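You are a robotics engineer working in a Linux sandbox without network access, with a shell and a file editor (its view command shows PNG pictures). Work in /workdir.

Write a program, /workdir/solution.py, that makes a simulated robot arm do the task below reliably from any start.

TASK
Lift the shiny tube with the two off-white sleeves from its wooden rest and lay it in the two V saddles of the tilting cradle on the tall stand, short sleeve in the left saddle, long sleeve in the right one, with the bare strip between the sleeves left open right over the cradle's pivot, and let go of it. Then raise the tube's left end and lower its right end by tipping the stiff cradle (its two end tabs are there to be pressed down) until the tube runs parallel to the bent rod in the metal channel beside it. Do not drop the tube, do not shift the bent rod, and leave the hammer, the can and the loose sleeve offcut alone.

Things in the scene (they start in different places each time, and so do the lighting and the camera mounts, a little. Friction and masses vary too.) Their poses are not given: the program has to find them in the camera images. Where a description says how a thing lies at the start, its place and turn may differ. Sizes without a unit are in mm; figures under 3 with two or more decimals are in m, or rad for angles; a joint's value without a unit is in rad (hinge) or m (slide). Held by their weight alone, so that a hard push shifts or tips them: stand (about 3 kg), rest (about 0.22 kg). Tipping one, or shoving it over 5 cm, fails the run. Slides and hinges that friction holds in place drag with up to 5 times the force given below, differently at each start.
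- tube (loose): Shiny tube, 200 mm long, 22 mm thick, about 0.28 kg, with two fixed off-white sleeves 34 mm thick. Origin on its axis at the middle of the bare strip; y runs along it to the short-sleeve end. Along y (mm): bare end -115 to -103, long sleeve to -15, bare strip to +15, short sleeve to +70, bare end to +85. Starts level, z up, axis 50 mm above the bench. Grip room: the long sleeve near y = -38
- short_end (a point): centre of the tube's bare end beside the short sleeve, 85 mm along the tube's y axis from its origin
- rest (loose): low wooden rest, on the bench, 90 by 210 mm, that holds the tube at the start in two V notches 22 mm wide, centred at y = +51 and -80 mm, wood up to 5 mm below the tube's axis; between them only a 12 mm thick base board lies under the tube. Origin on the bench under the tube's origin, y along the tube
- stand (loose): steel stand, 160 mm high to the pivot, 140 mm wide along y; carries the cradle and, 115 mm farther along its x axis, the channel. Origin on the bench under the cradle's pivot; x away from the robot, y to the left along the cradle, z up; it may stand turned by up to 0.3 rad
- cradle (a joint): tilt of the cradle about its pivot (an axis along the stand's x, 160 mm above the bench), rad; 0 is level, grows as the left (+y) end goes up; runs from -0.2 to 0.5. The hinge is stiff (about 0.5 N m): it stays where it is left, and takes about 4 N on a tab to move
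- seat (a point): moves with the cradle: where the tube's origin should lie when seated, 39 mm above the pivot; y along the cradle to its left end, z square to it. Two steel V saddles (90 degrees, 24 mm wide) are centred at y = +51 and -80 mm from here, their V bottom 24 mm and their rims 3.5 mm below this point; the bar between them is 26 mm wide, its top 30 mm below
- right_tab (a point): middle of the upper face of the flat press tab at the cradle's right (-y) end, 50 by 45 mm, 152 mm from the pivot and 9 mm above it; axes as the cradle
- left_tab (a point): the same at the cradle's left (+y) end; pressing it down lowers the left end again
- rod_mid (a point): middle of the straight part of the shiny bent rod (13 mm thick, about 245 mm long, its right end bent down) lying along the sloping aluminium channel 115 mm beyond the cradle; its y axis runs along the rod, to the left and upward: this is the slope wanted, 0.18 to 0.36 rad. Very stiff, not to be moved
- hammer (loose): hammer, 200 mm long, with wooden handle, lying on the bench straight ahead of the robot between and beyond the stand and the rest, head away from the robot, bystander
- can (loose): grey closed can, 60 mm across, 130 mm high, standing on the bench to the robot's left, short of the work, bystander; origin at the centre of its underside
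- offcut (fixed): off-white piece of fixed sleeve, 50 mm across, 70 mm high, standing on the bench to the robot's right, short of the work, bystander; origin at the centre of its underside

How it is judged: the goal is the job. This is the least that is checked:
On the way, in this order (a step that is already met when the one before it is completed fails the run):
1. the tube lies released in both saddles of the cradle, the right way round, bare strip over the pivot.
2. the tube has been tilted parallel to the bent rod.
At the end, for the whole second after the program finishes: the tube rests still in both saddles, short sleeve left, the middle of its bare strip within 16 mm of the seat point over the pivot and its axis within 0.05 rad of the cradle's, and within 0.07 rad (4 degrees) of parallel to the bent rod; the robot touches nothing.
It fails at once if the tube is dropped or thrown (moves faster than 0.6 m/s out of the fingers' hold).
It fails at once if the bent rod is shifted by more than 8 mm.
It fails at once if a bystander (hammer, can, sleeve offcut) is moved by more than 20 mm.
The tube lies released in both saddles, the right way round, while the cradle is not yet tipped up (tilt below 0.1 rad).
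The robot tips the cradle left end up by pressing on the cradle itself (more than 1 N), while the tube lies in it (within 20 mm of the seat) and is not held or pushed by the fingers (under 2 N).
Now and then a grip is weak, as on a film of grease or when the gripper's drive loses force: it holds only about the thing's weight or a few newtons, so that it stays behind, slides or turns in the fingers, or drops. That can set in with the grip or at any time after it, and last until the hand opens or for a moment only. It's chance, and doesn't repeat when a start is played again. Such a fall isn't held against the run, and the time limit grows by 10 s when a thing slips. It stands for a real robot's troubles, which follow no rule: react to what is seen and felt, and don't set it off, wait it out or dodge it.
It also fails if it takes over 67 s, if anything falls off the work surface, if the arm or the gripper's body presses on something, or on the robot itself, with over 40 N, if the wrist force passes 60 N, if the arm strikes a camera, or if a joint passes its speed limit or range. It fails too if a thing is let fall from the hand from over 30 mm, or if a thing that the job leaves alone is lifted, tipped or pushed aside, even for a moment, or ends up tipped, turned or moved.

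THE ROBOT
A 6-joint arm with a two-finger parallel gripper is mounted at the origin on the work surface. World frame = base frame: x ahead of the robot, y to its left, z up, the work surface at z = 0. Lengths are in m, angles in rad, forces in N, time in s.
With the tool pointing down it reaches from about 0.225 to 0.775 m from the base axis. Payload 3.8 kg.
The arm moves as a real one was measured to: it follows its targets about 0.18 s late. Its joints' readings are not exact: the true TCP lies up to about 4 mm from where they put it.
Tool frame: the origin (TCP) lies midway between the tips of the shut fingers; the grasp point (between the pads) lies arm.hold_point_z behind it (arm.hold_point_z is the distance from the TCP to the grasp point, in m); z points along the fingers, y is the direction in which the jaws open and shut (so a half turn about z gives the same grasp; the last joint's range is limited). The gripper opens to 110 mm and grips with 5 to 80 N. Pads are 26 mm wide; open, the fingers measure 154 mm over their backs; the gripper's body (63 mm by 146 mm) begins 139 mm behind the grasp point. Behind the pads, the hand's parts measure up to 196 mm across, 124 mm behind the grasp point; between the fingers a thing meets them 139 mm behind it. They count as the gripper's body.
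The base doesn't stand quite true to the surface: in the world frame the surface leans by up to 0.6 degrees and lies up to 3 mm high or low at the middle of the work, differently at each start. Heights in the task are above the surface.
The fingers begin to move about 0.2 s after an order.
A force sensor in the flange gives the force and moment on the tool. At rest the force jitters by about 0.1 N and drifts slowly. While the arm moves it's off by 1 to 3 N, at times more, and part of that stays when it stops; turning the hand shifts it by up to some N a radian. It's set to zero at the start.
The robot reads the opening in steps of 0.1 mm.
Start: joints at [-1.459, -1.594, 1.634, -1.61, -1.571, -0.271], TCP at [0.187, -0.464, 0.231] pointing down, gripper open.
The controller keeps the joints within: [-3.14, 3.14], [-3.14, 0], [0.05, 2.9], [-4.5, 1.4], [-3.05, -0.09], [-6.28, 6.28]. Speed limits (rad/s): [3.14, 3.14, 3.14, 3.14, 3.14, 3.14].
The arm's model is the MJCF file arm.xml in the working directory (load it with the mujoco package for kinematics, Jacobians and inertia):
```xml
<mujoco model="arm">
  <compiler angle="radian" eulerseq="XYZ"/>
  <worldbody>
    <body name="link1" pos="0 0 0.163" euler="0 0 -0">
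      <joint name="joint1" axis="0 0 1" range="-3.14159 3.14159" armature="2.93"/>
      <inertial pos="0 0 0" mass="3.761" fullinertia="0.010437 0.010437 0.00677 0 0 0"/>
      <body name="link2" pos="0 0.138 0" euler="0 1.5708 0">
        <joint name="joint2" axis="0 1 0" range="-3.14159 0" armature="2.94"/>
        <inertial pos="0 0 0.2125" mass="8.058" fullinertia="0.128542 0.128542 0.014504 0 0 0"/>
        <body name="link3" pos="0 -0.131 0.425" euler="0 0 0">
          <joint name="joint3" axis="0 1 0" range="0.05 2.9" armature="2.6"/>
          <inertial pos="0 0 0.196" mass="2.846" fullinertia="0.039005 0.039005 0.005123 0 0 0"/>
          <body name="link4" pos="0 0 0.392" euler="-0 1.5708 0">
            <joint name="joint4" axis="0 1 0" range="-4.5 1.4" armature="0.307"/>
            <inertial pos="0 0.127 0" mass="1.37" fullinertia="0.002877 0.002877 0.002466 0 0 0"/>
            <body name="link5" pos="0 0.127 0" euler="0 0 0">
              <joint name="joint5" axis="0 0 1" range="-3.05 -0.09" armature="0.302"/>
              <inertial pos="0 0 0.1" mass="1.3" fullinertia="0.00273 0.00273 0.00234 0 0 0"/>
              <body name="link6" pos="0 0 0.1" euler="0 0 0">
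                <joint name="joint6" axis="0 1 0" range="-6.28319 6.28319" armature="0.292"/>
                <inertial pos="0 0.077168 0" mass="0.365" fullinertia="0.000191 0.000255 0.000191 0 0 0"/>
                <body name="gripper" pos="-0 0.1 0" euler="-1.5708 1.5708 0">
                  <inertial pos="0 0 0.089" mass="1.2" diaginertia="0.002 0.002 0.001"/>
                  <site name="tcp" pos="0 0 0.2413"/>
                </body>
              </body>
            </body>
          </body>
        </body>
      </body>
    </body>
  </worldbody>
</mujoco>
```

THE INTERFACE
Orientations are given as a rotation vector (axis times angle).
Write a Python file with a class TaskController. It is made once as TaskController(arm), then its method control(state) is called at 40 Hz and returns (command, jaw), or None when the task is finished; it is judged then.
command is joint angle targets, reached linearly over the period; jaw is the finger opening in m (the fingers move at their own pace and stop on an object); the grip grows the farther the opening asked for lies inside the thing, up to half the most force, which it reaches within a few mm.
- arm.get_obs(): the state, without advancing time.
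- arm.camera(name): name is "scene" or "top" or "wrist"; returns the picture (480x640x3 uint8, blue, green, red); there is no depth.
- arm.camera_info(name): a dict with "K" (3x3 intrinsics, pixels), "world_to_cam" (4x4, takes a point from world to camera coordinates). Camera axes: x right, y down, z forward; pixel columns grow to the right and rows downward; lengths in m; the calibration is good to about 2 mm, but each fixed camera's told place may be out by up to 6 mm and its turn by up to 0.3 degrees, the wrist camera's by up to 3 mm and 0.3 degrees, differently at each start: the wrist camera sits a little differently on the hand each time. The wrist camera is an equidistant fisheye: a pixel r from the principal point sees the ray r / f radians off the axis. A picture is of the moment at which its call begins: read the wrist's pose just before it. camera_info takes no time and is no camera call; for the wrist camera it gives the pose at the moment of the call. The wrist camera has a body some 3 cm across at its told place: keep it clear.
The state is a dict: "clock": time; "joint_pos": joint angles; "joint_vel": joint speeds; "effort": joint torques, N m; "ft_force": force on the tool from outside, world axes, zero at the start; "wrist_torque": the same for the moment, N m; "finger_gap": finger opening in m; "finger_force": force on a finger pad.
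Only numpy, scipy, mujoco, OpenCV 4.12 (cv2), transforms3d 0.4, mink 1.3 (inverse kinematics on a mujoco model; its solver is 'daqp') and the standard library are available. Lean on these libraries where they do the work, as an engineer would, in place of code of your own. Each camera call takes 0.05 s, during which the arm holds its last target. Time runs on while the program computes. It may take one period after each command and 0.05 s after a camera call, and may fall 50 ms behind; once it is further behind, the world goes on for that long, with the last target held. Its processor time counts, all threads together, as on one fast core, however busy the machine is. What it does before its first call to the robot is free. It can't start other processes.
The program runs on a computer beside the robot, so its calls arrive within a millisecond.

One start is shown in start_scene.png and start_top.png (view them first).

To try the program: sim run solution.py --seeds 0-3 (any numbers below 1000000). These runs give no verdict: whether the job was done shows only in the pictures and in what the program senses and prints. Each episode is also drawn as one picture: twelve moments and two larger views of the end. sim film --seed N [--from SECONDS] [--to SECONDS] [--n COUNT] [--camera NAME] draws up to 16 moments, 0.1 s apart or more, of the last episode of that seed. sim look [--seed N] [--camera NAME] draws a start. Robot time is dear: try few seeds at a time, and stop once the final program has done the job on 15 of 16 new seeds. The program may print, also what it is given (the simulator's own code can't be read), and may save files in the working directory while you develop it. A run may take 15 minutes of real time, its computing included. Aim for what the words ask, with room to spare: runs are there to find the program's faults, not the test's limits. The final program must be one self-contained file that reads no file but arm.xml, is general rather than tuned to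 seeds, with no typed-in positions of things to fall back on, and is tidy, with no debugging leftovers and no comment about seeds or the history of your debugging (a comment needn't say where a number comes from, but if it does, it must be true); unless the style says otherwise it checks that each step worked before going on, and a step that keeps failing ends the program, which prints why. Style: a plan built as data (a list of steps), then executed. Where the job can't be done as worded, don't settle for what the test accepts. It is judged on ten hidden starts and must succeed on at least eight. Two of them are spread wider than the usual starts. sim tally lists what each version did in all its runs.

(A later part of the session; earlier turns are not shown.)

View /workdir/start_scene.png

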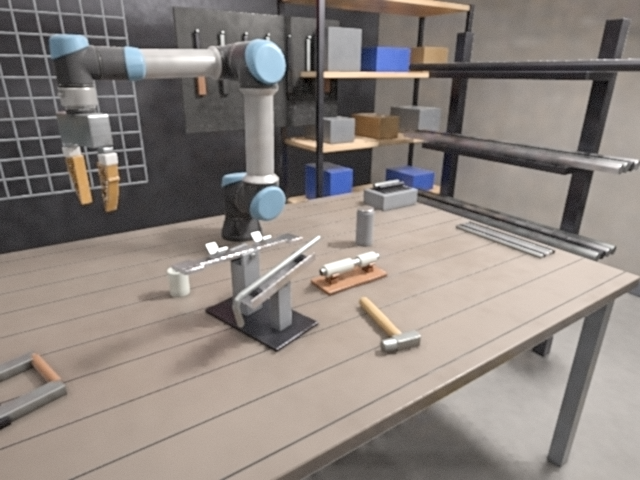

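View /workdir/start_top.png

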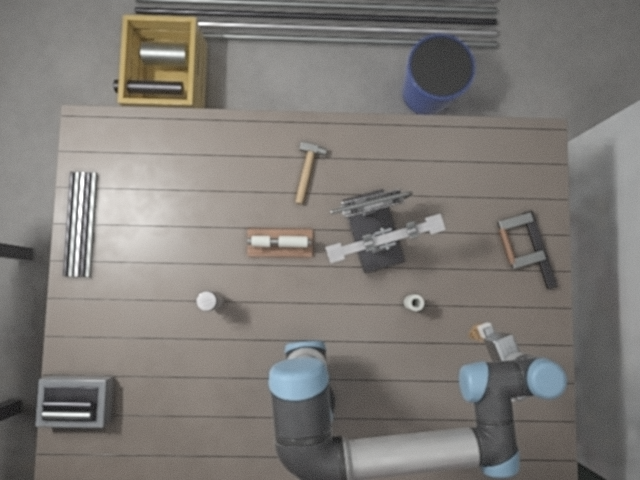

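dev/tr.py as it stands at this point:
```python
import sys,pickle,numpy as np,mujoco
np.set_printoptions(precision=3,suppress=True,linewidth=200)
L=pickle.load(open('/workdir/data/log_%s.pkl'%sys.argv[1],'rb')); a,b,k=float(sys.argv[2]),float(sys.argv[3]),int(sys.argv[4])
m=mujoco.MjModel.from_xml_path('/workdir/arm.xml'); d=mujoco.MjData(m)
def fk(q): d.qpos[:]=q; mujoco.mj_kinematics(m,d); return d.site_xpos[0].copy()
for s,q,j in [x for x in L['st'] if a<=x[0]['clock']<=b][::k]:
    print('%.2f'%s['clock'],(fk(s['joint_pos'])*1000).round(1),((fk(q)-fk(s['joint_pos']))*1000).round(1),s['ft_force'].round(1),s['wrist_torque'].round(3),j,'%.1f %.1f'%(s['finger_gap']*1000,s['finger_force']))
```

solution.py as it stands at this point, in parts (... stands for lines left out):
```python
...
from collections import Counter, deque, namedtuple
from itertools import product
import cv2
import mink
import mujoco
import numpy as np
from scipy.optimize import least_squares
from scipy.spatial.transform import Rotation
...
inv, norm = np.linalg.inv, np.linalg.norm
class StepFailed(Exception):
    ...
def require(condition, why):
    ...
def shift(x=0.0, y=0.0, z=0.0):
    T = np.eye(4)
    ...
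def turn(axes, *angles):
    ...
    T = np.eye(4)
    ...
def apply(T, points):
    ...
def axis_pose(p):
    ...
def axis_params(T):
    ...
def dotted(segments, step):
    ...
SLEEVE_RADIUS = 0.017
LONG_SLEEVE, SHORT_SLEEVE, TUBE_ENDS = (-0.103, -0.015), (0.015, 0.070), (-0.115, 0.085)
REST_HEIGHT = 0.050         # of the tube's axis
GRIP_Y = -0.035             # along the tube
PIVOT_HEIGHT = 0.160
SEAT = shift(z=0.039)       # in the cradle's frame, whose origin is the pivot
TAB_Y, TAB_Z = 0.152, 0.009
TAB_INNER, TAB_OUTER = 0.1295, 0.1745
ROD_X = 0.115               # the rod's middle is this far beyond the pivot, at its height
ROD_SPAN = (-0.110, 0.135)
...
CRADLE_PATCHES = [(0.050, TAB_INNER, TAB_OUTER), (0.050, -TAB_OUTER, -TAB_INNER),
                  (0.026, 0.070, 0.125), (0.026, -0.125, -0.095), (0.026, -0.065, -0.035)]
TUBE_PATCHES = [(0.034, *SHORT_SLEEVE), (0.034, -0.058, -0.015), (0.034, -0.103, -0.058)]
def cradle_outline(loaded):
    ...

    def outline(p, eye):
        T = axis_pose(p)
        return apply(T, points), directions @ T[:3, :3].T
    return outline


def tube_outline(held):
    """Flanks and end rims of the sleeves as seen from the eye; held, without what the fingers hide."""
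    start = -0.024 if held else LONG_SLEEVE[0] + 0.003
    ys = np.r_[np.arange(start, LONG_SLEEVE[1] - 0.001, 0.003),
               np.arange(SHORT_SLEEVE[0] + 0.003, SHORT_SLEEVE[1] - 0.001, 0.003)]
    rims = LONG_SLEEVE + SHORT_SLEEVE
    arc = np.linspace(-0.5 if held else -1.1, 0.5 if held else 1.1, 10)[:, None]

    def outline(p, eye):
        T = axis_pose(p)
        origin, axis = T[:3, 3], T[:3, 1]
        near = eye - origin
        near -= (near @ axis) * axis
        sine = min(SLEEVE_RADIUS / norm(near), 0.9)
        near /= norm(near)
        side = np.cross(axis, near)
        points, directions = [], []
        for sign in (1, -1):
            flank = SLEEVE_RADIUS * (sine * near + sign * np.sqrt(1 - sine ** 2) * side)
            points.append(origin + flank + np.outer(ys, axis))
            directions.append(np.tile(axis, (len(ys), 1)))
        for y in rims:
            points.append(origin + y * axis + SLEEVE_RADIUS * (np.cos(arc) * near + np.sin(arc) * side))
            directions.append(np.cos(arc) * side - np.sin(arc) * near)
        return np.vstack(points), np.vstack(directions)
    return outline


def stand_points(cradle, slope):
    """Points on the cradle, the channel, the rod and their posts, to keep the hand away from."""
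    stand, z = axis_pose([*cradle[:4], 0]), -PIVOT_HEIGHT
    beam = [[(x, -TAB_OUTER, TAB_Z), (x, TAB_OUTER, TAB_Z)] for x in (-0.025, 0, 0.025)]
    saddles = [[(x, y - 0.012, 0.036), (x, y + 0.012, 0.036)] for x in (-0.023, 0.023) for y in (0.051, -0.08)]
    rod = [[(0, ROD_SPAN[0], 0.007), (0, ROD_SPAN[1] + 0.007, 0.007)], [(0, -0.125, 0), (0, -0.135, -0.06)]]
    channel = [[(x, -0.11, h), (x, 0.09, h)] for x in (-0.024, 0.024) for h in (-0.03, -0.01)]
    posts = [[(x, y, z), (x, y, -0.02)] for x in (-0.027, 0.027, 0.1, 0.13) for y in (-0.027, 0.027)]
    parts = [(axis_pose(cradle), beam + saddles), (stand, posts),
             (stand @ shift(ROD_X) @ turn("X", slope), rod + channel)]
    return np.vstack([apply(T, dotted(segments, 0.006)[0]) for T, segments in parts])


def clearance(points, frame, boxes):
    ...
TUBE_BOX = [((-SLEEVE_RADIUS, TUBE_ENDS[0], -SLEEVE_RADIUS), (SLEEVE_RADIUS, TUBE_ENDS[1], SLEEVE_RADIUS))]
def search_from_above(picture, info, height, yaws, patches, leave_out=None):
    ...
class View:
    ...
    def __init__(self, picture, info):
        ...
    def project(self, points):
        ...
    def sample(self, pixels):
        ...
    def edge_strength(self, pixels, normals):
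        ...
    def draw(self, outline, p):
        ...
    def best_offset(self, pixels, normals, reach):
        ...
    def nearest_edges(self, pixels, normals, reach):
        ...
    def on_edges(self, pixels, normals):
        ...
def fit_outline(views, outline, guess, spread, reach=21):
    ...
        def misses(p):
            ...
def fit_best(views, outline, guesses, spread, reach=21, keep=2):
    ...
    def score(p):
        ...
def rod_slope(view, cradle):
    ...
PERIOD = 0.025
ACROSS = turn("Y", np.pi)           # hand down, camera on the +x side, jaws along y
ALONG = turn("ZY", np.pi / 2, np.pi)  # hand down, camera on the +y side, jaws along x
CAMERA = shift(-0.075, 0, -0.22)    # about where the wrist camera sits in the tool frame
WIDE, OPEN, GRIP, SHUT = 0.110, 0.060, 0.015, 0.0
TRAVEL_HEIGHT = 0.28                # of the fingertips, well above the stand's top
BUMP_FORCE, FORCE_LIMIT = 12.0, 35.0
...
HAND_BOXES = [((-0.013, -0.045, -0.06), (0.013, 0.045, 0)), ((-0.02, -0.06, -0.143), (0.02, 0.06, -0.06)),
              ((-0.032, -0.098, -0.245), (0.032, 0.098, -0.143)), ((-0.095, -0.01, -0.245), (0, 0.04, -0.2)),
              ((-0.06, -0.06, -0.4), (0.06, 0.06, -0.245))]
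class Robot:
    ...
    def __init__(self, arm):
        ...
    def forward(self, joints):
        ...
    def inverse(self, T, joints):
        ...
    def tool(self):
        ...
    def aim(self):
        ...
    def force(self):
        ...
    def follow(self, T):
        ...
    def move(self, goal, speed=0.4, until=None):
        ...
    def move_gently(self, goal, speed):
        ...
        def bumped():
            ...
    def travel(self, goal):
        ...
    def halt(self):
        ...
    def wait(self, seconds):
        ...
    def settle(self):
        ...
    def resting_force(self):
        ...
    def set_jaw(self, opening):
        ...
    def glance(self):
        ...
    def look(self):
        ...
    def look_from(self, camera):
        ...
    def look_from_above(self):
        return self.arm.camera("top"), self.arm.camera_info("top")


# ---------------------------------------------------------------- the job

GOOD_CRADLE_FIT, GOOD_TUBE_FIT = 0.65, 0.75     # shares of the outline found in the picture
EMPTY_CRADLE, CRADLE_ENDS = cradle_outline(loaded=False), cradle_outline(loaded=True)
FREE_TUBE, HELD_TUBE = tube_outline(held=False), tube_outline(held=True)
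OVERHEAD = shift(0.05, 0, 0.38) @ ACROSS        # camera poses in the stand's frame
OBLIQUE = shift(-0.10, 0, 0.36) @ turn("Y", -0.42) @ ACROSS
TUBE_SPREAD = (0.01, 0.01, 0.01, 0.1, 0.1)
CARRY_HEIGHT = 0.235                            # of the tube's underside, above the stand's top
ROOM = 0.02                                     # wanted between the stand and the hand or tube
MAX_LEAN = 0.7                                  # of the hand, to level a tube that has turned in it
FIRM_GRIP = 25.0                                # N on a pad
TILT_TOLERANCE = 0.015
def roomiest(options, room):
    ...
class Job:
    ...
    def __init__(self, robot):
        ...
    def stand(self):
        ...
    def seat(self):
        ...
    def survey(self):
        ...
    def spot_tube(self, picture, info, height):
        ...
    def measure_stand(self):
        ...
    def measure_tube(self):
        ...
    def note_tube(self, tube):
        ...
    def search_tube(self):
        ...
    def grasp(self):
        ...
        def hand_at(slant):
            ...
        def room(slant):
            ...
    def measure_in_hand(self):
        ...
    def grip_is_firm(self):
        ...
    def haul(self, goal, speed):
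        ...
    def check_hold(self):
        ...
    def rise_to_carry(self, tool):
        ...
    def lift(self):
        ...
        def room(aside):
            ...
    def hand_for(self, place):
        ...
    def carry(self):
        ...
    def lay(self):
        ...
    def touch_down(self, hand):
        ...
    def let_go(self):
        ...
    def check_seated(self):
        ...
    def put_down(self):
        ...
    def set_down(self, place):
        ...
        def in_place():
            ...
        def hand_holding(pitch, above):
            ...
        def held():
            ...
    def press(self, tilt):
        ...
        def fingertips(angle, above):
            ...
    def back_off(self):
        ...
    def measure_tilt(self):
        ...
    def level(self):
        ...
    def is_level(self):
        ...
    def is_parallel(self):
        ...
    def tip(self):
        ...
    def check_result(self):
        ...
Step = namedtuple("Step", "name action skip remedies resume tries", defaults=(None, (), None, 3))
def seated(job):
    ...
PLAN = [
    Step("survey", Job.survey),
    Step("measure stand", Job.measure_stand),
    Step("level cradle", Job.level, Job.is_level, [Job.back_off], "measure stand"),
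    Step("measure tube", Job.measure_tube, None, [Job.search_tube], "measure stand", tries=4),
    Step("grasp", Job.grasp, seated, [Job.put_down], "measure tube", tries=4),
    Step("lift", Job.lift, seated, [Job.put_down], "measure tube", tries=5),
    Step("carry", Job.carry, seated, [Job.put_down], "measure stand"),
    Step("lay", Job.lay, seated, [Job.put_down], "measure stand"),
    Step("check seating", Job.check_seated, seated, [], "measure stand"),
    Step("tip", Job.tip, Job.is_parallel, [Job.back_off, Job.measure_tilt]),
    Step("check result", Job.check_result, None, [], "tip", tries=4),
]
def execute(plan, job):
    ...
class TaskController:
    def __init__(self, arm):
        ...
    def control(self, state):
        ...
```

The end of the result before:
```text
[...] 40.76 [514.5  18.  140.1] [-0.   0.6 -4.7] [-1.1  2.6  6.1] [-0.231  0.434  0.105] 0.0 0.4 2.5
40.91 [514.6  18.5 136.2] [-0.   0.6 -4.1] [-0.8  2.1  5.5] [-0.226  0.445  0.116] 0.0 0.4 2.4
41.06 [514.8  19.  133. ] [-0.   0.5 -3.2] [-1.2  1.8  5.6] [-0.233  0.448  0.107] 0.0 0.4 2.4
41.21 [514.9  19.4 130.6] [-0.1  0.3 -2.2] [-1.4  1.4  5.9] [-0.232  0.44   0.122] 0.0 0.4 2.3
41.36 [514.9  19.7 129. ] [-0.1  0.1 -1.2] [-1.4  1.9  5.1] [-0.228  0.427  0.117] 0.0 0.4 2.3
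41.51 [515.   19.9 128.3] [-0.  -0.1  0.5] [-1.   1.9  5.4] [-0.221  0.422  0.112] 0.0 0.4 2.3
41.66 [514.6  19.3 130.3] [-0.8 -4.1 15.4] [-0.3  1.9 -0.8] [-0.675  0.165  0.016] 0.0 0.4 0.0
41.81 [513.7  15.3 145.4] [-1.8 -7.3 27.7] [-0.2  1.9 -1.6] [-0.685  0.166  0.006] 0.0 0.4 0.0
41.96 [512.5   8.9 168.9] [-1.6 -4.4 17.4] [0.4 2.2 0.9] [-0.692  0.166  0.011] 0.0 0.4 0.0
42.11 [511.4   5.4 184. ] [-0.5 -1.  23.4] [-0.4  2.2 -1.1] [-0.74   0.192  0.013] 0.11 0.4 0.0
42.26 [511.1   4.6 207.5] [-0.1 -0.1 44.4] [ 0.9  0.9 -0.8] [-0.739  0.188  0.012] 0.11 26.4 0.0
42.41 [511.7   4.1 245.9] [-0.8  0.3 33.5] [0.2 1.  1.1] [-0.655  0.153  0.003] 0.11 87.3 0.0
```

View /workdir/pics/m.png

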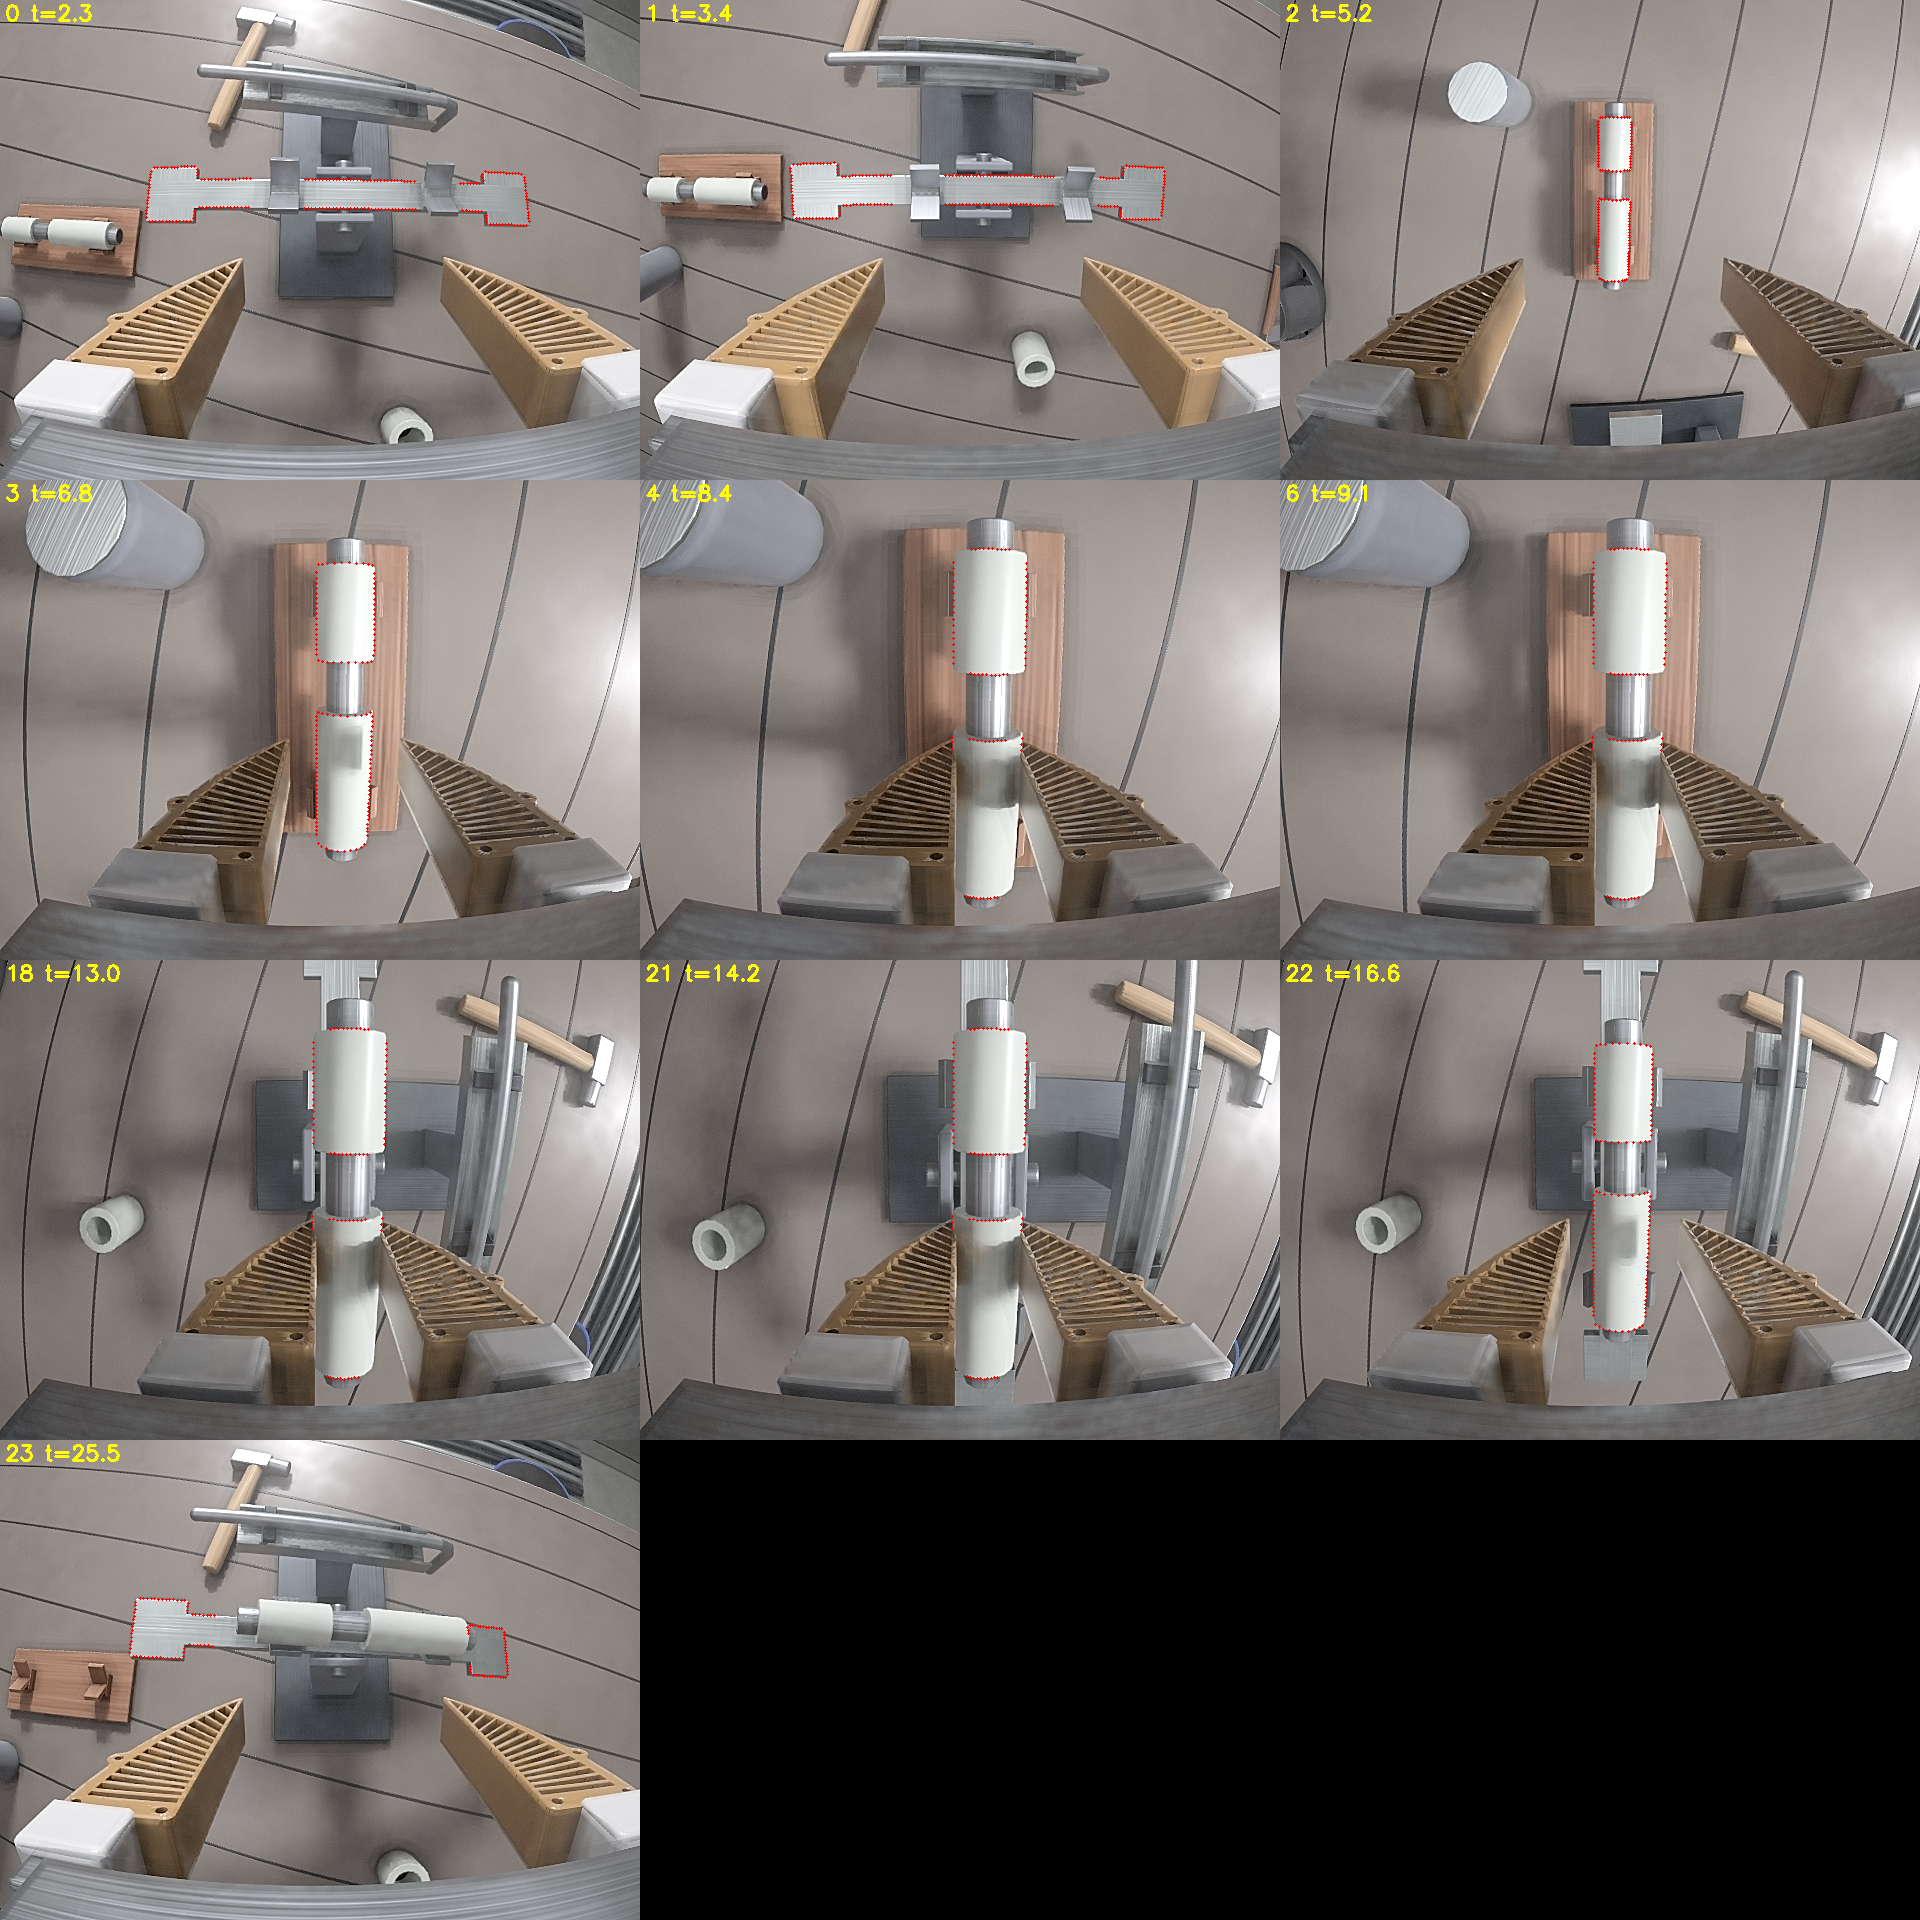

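```bash
cd /workdir; python - <<'E'
s=open('solution.py').read()
i=s.index("def tube_outline(held)"); j=s.index("def stand_points")
s=s[:i]+'''SLEEVE_STATIONS = np.r_[np.linspace(-0.099, -0.019, 16), np.linspace(0.019, 0.066, 14)]
SLEEVE_RIMS = [(y, outward) for sleeve in (LONG_SLEEVE, SHORT_SLEEVE) for y, outward in zip(sleeve, (-1, 1))]
NEAR_ARC = np.linspace(-1.1, 1.1, 12)[:, None]
FAR_ARC = np.pi + np.r_[np.linspace(-1.25, -0.85, 6), np.linspace(0.85, 1.25, 6)][:, None]


def tube_outline(p, eye):
    """The sleeves' silhouette seen from the eye: points on it and its direction there."""
    T = axis_pose(p)
    origin, axis = T[:3, 3], T[:3, 1]
    eye_y = (eye - origin) @ axis
    near = eye - origin - eye_y * axis
    sine = min(SLEEVE_RADIUS / norm(near), 0.9)
    near /= norm(near)
    side = np.cross(axis, near)
    points, directions = [], []
    for sign in (1, -1):
        flank = SLEEVE_RADIUS * (sine * near + sign * np.sqrt(1 - sine ** 2) * side)
        points.append(origin + flank + np.outer(SLEEVE_STATIONS, axis))
        directions.append(np.tile(axis, (len(SLEEVE_STATIONS), 1)))
    for y, outward in SLEEVE_RIMS:
        # An end face turned to the eye is as white as the sleeve: its outline is the far rim, beside the bare tube.
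        arc = FAR_ARC if (eye_y - y) * outward > 0 else NEAR_ARC
        points.append(origin + y * axis + SLEEVE_RADIUS * (np.cos(arc) * near + np.sin(arc) * side))
        directions.append(np.cos(arc) * side - np.sin(arc) * near)
    return np.vstack(points), np.vstack(directions)


'''+s[j:]
s=s.replace("FREE_TUBE, HELD_TUBE = tube_outline(held=False), tube_outline(held=True)\n","").replace("FREE_TUBE","tube_outline").replace("HELD_TUBE","tube_outline")
open('solution.py','w').write(s)
E
cat > dev/off.py <<'E'
import sys,pickle; sys.path.insert(0,'/workdir')
from solution import *
np.set_printoptions(precision=4,suppress=True,linewidth=200)
for n in sys.argv[1:]:
    L=pickle.load(open('data/log_%s.pkl'%n,'rb')); seen=set()
    for i,px,p,s,g in L['fits']:
        if i in seen or len(px)>119 : continue
        seen.add(i); v=View(*L['views'][i][:2])
        q,sh=fit_outline([v],tube_outline,p,TUBE_SPREAD,6); print(i,len(px),p,round(s,2),q,round(sh,2))
E
python dev/off.py 18452421 18511760
```

```text
4 80 [ 0.4406  0.2563  0.0485  0.2009 -0.0085] 0.99 [ 0.4407  0.2563  0.0481  0.2031 -0.0124] 0.89
6 80 [ 0.4403  0.2563  0.06    0.2048 -0.0121] 0.99 [ 0.4404  0.2563  0.0595  0.2056 -0.0161] 0.89
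18 80 [ 0.5534 -0.1005  0.2545  0.2639  0.0254] 0.99 [ 0.5535 -0.1005  0.2544  0.2647  0.0228] 0.88
21 80 [ 0.5535 -0.1009  0.2013  0.2639  0.0251] 0.98 [ 0.5536 -0.1009  0.201   0.2645  0.0223] 0.89
23 108 [ 0.5528 -0.0997  0.1582  0.2553  0.2223] 0.98 [ 0.5579 -0.0954  0.1572  0.2614  0.2797] 0.51
4 80 [ 0.6373 -0.1414  0.0462 -0.2413 -0.0036] 0.9 [ 0.6373 -0.1414  0.0463 -0.2403 -0.004 ] 0.94
5 80 [ 0.6373 -0.1414  0.0462 -0.2408 -0.0041] 0.9 [ 0.6373 -0.1414  0.0463 -0.2407 -0.0035] 0.89
8 80 [ 0.6379 -0.1415  0.0462 -0.2381 -0.0042] 0.89 [ 0.638  -0.1415  0.0463 -0.2367 -0.0034] 0.92
10 80 [ 0.6378 -0.1414  0.0567 -0.2386 -0.0231] 0.86 [ 0.6379 -0.1415  0.0567 -0.2366 -0.0213] 0.92
11 80 [ 0.6383 -0.1403  0.0533 -0.232   0.0684] 0.88 [ 0.6382 -0.1411  0.0551 -0.2327  0.0166] 0.75
14 80 [ 0.6381 -0.1431  0.0458 -0.2356 -0.0088] 0.86 [ 0.6382 -0.1432  0.046  -0.2343 -0.0059] 0.89
16 80 [ 0.638  -0.1431  0.0568 -0.2356 -0.0211] 0.89 [ 0.638  -0.1432  0.0569 -0.235  -0.0212] 0.92
27 80 [ 0.5535  0.1675  0.2529 -0.2531  0.0076] 0.86 [ 0.5533  0.1675  0.253  -0.2565  0.0066] 0.83
28 80 [ 0.5541  0.1689  0.2495 -0.243   0.0936] 0.82 [ 0.5541  0.1688  0.2495 -0.2417  0.0941] 0.72
29 108 [ 0.5533  0.1682  0.159  -0.254   0.0151] 0.98 [ 0.5535  0.1717  0.1824 -0.2392  0.1017] 0.6
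30 108 [ 0.5533  0.1682  0.159  -0.254   0.0151] 0.98 [ 0.5534  0.1703  0.1959 -0.2529 -0.0017] 0.97
32 108 [ 0.5547  0.1694  0.1574 -0.2559  0.268 ] 0.94 [ 0.5549  0.1626  0.1698 -0.2403  0.3727] 0.58
33 108 [ 0.5547  0.1695  0.1572 -0.2563  0.2634] 0.94 [ 0.5568  0.1662  0.1673 -0.2643  0.3046] 0.53
```

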